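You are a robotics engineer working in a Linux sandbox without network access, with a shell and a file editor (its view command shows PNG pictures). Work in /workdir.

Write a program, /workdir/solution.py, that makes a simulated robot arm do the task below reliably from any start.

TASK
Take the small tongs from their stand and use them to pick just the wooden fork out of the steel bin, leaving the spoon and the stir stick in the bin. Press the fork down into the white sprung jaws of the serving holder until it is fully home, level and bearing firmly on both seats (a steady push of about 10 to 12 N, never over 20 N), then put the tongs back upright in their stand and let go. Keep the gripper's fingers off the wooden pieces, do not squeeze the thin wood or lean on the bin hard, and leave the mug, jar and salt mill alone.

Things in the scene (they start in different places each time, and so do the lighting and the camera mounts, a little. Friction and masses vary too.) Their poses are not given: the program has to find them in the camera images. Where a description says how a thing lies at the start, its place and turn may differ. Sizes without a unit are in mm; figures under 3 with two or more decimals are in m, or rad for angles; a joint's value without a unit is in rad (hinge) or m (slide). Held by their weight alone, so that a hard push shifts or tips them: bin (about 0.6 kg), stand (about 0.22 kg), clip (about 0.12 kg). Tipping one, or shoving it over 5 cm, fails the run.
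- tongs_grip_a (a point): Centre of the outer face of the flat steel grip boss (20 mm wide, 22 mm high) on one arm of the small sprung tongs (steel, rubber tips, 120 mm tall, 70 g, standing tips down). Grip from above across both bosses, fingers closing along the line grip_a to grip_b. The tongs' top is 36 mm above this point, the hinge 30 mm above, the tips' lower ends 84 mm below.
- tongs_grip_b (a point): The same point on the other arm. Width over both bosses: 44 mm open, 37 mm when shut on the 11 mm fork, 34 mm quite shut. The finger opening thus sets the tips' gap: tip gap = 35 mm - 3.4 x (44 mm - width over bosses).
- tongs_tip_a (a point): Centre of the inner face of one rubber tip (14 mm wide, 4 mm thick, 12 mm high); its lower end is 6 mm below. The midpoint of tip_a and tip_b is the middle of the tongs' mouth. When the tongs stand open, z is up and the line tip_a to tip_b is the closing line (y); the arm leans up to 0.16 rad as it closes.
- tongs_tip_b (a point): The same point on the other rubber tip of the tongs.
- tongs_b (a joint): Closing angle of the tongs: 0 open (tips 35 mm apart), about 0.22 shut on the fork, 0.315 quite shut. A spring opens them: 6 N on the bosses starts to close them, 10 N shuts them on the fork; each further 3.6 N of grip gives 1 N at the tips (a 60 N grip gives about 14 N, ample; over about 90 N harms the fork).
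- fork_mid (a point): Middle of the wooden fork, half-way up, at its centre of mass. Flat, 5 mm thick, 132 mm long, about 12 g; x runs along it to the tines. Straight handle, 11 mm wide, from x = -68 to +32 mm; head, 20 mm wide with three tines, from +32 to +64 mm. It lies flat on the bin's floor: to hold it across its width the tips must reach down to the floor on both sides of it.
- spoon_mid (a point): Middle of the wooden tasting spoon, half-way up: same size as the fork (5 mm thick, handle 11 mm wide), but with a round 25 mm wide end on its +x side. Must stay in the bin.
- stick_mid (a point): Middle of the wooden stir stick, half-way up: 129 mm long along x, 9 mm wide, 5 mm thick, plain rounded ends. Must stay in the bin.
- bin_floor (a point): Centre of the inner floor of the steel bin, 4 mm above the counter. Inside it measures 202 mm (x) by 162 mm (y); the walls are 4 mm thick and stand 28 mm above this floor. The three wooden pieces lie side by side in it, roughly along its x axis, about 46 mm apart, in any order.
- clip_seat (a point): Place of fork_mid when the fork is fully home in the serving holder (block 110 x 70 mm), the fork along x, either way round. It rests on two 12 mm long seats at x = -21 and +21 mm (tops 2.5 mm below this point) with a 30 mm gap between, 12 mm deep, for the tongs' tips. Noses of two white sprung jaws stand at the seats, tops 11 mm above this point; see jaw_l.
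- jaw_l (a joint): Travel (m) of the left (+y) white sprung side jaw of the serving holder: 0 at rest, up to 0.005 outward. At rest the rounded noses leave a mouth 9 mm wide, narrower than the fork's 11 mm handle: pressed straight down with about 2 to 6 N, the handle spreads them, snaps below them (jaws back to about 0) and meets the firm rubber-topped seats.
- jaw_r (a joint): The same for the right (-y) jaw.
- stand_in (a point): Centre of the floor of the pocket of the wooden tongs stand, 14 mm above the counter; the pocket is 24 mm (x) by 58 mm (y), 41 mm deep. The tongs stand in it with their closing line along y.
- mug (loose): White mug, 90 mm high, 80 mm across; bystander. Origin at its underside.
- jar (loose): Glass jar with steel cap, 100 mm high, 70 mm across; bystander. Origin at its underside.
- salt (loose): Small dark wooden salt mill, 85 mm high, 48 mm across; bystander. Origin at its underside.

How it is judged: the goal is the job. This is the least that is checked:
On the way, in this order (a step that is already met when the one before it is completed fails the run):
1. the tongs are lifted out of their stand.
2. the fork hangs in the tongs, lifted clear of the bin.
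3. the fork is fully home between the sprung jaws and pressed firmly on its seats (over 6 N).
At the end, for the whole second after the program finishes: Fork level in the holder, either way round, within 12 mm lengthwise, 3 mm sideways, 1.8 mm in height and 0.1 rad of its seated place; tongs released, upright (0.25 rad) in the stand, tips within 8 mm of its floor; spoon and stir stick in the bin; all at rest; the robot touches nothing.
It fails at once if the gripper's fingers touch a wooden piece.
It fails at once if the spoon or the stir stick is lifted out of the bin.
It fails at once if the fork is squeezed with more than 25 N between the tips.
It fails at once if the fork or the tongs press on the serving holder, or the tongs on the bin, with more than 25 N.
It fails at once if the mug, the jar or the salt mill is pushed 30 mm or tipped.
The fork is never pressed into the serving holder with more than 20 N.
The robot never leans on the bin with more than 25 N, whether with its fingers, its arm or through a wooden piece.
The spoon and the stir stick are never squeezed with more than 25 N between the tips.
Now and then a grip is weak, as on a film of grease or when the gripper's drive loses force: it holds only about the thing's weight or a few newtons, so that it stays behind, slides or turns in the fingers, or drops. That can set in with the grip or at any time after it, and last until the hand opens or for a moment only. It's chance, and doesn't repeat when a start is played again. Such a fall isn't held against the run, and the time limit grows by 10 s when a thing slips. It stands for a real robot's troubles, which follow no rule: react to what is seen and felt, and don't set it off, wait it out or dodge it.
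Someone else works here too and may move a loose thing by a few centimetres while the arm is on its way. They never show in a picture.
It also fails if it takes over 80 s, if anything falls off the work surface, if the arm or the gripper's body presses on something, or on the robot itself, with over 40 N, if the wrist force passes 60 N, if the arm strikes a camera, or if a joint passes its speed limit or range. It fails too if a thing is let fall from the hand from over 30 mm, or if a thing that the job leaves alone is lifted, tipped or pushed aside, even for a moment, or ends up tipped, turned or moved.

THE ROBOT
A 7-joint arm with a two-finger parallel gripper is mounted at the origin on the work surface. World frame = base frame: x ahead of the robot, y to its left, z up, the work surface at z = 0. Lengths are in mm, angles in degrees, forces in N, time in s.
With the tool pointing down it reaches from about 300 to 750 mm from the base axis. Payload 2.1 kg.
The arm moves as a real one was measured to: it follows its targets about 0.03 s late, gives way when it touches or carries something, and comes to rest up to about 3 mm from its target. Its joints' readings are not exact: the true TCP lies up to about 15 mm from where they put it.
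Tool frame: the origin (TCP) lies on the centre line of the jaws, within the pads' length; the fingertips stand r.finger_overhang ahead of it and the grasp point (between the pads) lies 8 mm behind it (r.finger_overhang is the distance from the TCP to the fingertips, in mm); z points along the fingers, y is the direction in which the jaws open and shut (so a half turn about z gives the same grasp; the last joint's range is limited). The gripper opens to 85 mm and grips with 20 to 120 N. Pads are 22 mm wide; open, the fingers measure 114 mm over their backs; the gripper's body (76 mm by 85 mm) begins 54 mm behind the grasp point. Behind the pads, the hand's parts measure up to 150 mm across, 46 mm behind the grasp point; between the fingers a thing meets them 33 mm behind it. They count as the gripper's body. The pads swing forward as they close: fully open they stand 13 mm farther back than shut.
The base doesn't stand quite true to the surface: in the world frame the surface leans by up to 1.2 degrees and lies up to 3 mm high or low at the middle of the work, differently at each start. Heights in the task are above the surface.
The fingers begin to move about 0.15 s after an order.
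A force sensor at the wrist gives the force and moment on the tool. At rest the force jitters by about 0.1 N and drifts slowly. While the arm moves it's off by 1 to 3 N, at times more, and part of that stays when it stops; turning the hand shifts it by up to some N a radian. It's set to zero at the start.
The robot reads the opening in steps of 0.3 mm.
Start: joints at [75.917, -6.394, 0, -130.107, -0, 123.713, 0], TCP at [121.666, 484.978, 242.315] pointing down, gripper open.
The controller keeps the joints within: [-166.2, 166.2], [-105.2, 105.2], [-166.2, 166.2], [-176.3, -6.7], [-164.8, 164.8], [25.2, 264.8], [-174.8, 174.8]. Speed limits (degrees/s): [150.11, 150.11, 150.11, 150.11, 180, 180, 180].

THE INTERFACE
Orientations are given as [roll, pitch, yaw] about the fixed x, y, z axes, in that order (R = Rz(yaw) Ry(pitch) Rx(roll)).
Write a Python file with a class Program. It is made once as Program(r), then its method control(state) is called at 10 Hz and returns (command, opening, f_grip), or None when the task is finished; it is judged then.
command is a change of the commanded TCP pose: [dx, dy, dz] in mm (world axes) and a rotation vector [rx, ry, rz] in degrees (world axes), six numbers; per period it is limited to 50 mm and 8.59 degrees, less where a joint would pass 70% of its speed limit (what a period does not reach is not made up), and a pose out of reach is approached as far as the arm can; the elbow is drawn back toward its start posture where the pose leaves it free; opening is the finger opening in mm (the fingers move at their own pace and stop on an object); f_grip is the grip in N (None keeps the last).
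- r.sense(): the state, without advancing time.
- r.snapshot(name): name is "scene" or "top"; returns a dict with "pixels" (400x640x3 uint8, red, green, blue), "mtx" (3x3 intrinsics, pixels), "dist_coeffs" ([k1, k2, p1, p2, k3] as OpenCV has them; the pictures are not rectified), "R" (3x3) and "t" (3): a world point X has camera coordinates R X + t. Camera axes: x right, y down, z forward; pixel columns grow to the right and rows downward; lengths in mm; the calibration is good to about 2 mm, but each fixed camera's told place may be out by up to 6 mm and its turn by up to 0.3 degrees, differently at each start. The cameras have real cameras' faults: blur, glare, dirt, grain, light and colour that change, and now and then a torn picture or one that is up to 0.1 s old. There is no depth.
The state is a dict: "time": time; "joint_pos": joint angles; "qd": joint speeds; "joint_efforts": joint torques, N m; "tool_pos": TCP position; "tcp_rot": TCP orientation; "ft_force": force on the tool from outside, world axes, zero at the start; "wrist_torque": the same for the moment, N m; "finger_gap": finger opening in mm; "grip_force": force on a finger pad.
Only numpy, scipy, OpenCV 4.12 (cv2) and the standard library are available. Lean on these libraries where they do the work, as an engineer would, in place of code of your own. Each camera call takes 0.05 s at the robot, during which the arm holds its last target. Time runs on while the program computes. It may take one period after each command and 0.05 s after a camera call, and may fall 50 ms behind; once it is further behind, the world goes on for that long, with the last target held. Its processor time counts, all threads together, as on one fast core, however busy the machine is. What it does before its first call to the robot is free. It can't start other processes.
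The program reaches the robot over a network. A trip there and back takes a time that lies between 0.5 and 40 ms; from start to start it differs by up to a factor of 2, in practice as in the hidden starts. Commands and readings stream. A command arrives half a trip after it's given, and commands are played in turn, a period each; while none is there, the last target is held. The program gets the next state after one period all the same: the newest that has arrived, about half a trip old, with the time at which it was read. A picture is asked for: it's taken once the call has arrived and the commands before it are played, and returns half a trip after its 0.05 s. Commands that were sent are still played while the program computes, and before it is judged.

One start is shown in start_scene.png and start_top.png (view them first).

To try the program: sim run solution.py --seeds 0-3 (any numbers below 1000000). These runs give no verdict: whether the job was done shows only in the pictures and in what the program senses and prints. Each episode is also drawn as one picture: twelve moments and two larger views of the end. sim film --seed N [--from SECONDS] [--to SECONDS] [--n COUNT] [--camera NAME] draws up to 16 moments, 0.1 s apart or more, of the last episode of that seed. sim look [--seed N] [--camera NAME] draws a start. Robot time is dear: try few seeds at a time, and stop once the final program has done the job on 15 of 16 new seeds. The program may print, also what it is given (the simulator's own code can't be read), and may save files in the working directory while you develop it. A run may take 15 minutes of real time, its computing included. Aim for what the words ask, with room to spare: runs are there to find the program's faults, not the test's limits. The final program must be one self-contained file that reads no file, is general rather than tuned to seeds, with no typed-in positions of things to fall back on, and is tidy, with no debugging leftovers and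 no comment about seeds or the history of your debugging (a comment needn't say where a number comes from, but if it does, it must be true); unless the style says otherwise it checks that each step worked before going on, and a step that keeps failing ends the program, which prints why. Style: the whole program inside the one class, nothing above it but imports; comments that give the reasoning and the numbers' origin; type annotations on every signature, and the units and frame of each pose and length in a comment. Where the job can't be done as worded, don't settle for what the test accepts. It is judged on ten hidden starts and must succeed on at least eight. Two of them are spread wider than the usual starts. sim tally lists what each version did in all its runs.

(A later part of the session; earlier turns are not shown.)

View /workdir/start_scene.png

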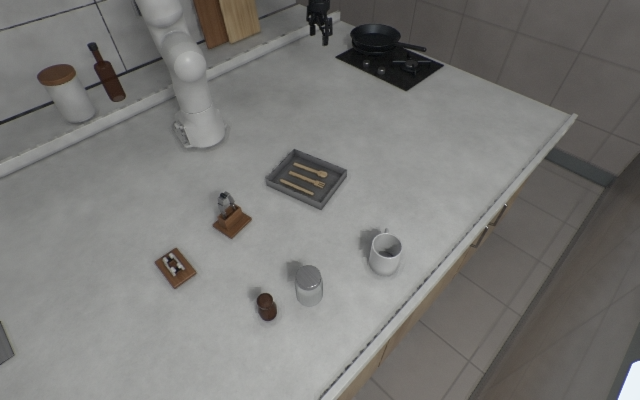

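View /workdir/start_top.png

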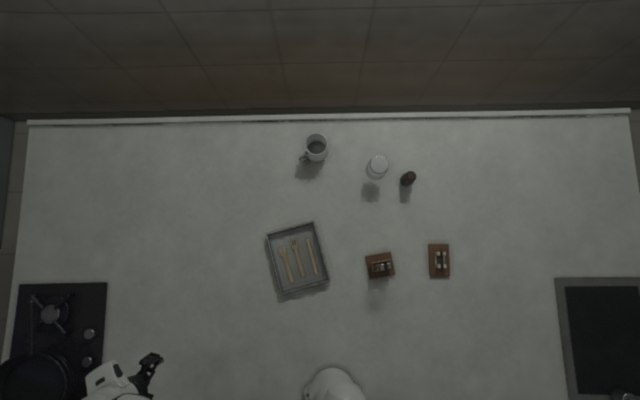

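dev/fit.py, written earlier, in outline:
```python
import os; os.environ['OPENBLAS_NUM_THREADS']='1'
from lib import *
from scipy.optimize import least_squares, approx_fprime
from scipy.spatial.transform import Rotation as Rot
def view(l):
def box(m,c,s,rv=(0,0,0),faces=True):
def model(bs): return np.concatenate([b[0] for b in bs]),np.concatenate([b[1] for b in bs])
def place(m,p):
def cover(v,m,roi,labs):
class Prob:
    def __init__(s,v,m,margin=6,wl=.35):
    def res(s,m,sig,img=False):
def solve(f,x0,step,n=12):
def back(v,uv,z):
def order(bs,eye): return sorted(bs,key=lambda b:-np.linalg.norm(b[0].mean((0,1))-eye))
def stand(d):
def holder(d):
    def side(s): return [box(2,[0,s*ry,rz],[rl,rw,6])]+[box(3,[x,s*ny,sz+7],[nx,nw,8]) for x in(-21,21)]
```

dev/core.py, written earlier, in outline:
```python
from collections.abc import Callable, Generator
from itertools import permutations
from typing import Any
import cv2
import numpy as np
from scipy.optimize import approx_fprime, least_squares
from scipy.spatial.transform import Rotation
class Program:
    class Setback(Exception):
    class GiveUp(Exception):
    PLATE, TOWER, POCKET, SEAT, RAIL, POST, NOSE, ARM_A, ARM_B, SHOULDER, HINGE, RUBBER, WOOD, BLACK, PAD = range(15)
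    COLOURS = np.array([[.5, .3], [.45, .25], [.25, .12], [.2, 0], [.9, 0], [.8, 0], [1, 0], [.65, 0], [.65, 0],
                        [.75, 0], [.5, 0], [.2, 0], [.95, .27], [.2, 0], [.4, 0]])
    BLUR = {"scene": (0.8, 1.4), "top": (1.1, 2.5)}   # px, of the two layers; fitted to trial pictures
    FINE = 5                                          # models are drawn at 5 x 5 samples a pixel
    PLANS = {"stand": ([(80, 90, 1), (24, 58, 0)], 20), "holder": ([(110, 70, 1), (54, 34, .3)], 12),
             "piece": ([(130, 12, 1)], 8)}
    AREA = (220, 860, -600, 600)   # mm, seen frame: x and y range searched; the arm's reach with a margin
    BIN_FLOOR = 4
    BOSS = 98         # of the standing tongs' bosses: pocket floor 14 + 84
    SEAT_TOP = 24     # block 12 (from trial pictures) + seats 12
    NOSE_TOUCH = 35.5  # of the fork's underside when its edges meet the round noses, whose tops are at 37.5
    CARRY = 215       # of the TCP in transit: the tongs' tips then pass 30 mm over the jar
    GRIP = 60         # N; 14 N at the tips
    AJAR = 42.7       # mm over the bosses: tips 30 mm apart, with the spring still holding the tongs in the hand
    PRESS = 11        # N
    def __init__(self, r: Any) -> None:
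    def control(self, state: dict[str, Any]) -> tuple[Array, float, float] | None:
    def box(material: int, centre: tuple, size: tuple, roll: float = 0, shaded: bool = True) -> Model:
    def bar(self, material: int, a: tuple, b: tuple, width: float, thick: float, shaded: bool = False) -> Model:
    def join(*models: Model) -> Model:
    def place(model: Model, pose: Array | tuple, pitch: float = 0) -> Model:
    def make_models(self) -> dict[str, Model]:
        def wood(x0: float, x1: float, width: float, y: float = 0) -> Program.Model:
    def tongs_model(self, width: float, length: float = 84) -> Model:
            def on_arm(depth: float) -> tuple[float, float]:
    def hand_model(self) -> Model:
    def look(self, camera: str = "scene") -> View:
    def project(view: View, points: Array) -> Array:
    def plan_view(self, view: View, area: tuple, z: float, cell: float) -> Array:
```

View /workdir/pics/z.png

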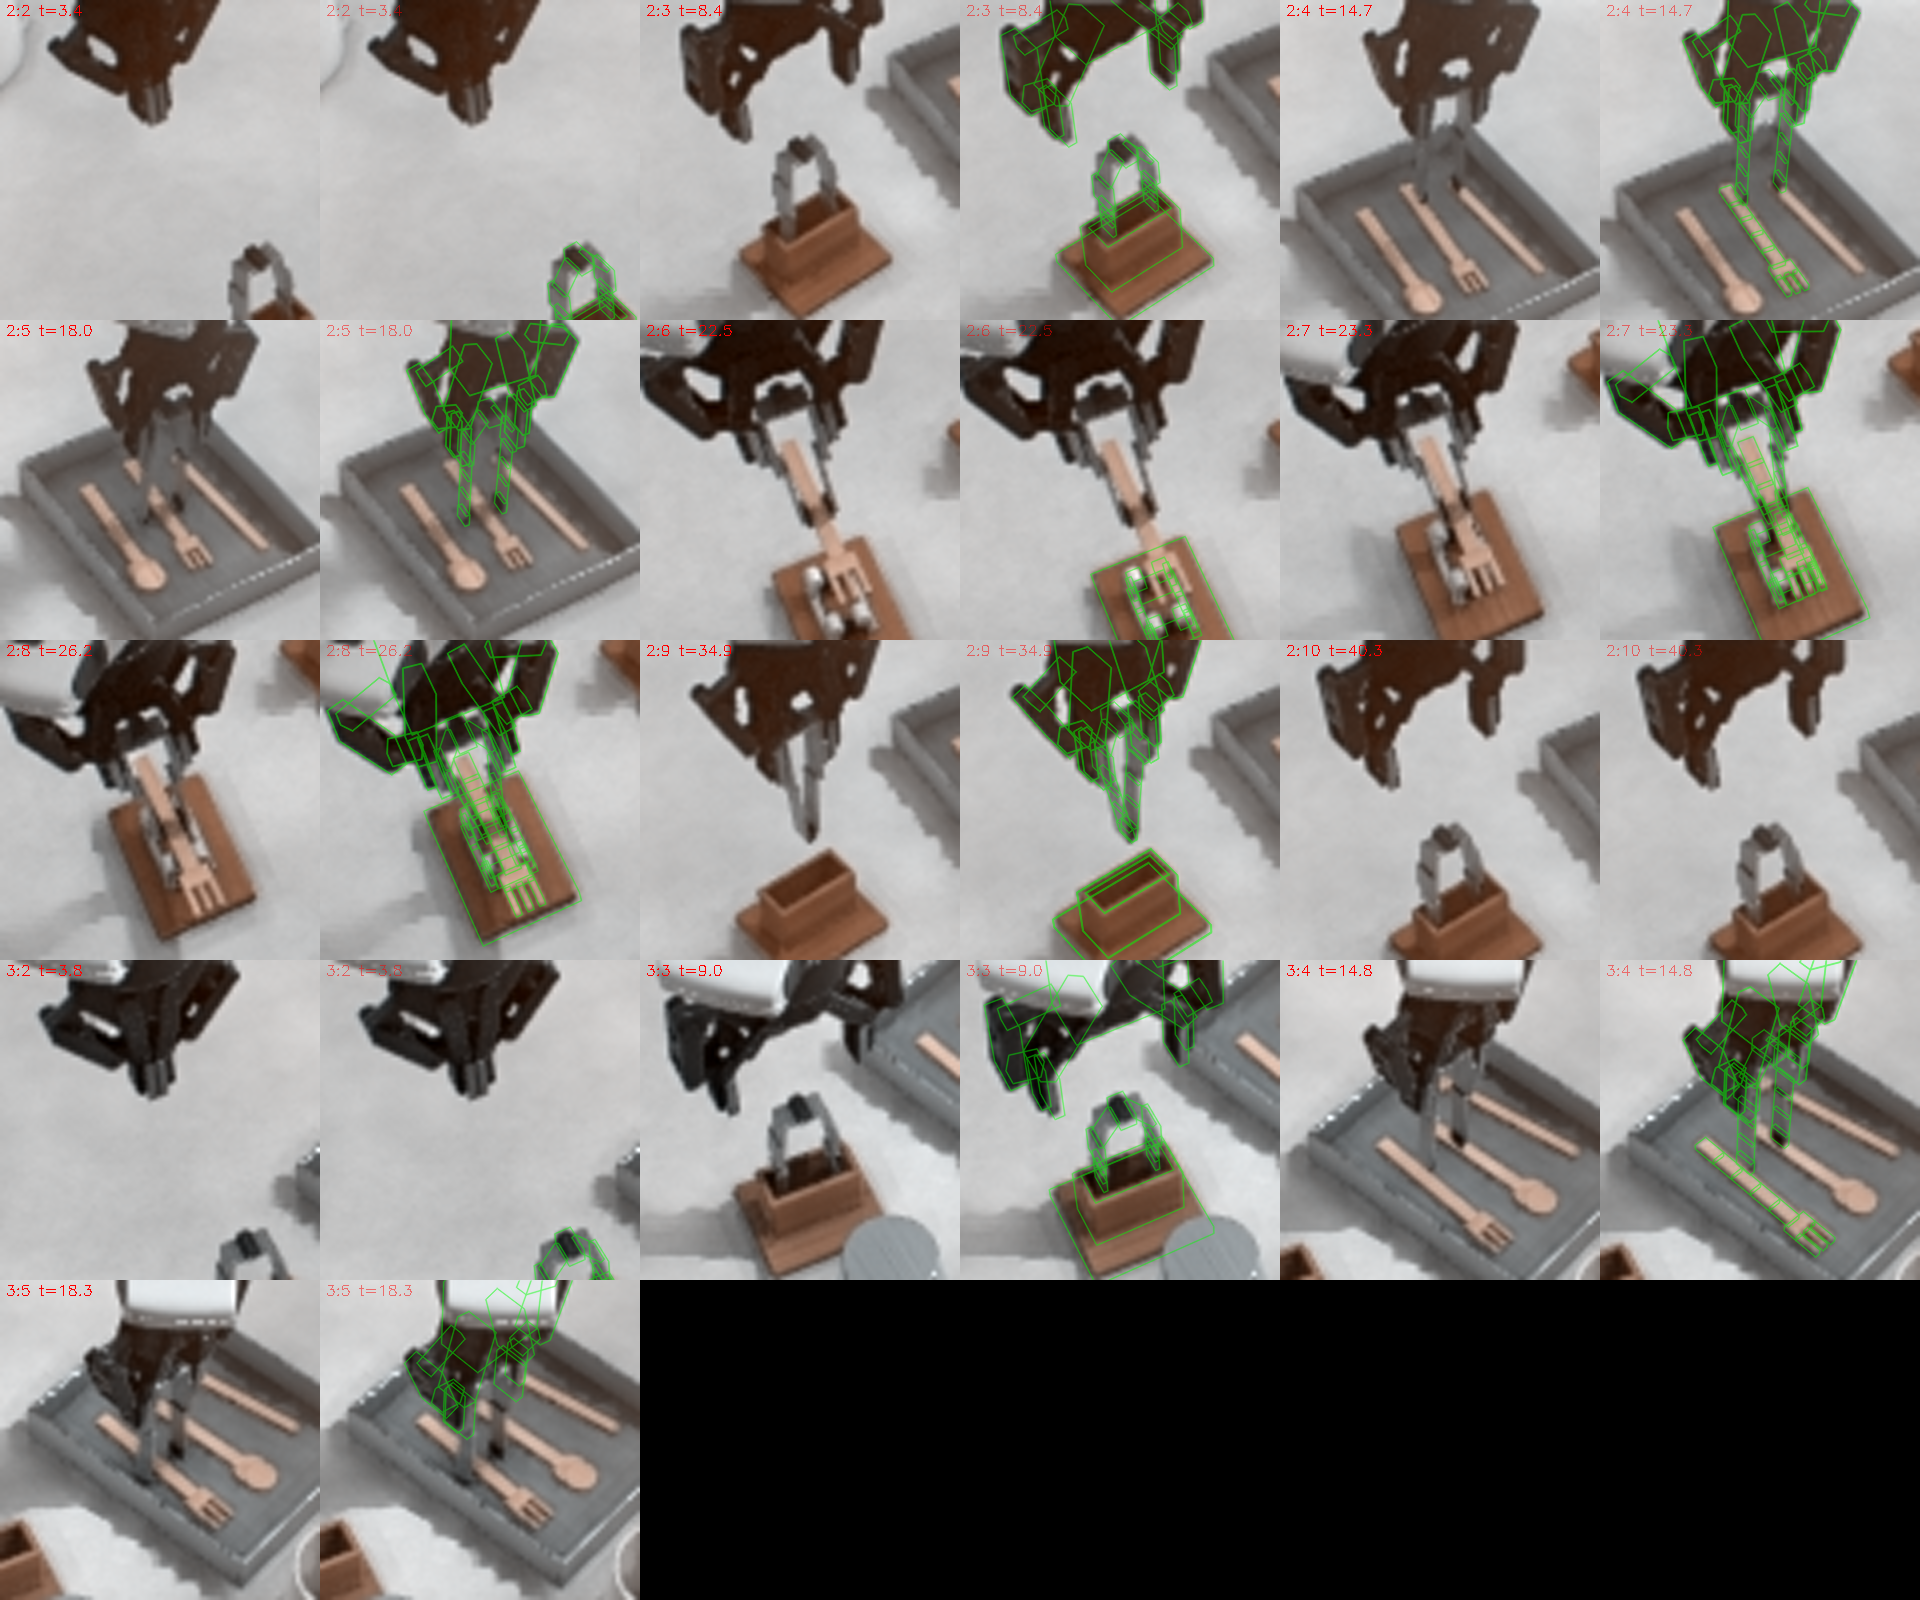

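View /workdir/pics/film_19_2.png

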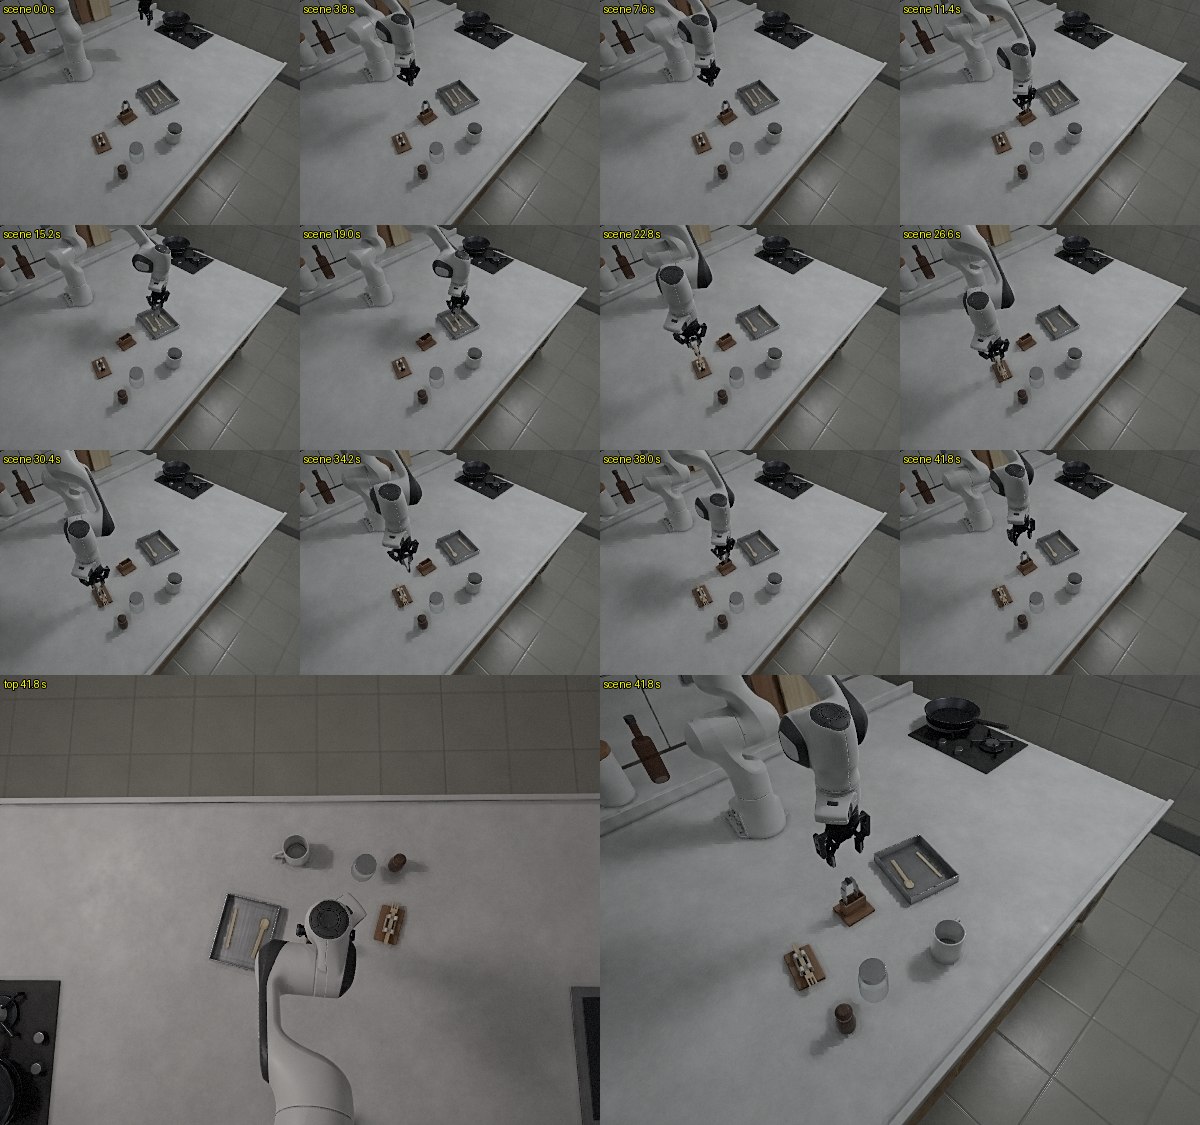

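```bash
cd /workdir/dev; cat > c6.py <<'E'
from fit import *
from core import Program
log,pics=pickle.load(open('../data/hand.pkl','rb'))
p=Program.__new__(Program)
ims=[]
for t,st,pc in pics[1::3]:
    v=view(pc['scene']); pose=np.r_[st['tool_pos']+[-2.6,2.7,0],st['tcp_rot'][2]]
    u,w=proj(v,pose[:3]+[0,0,120])[0].astype(int); h=60;z=5
    a=np.clip(cv2.resize(v['n'][w-h:w+h,u-h:u+h]*190,None,fx=z,fy=z,interpolation=cv2.INTER_CUBIC),0,255).astype('u1')
    for m,c in((p.place(p.box(0,(48,0,215),(96,72,40)),(0,0,0,-45)),(255,0,0)),*[(p.place(p.box(0,(0,0,160),(84,35,50)),(0,0,0,y)),(0,255,0)) for y in(0,45,90,135)]):
        bx=p.place(m,pose)[0]
        cv2.polylines(a,[cv2.convexHull(((proj(v,bx)-[u-h,w-h]+.5)*z).astype('i4'))],True,c)
    ims.append(a)
tile(ims,'z',1,3)
E
python3 c6.py
```

View /workdir/pics/z.png

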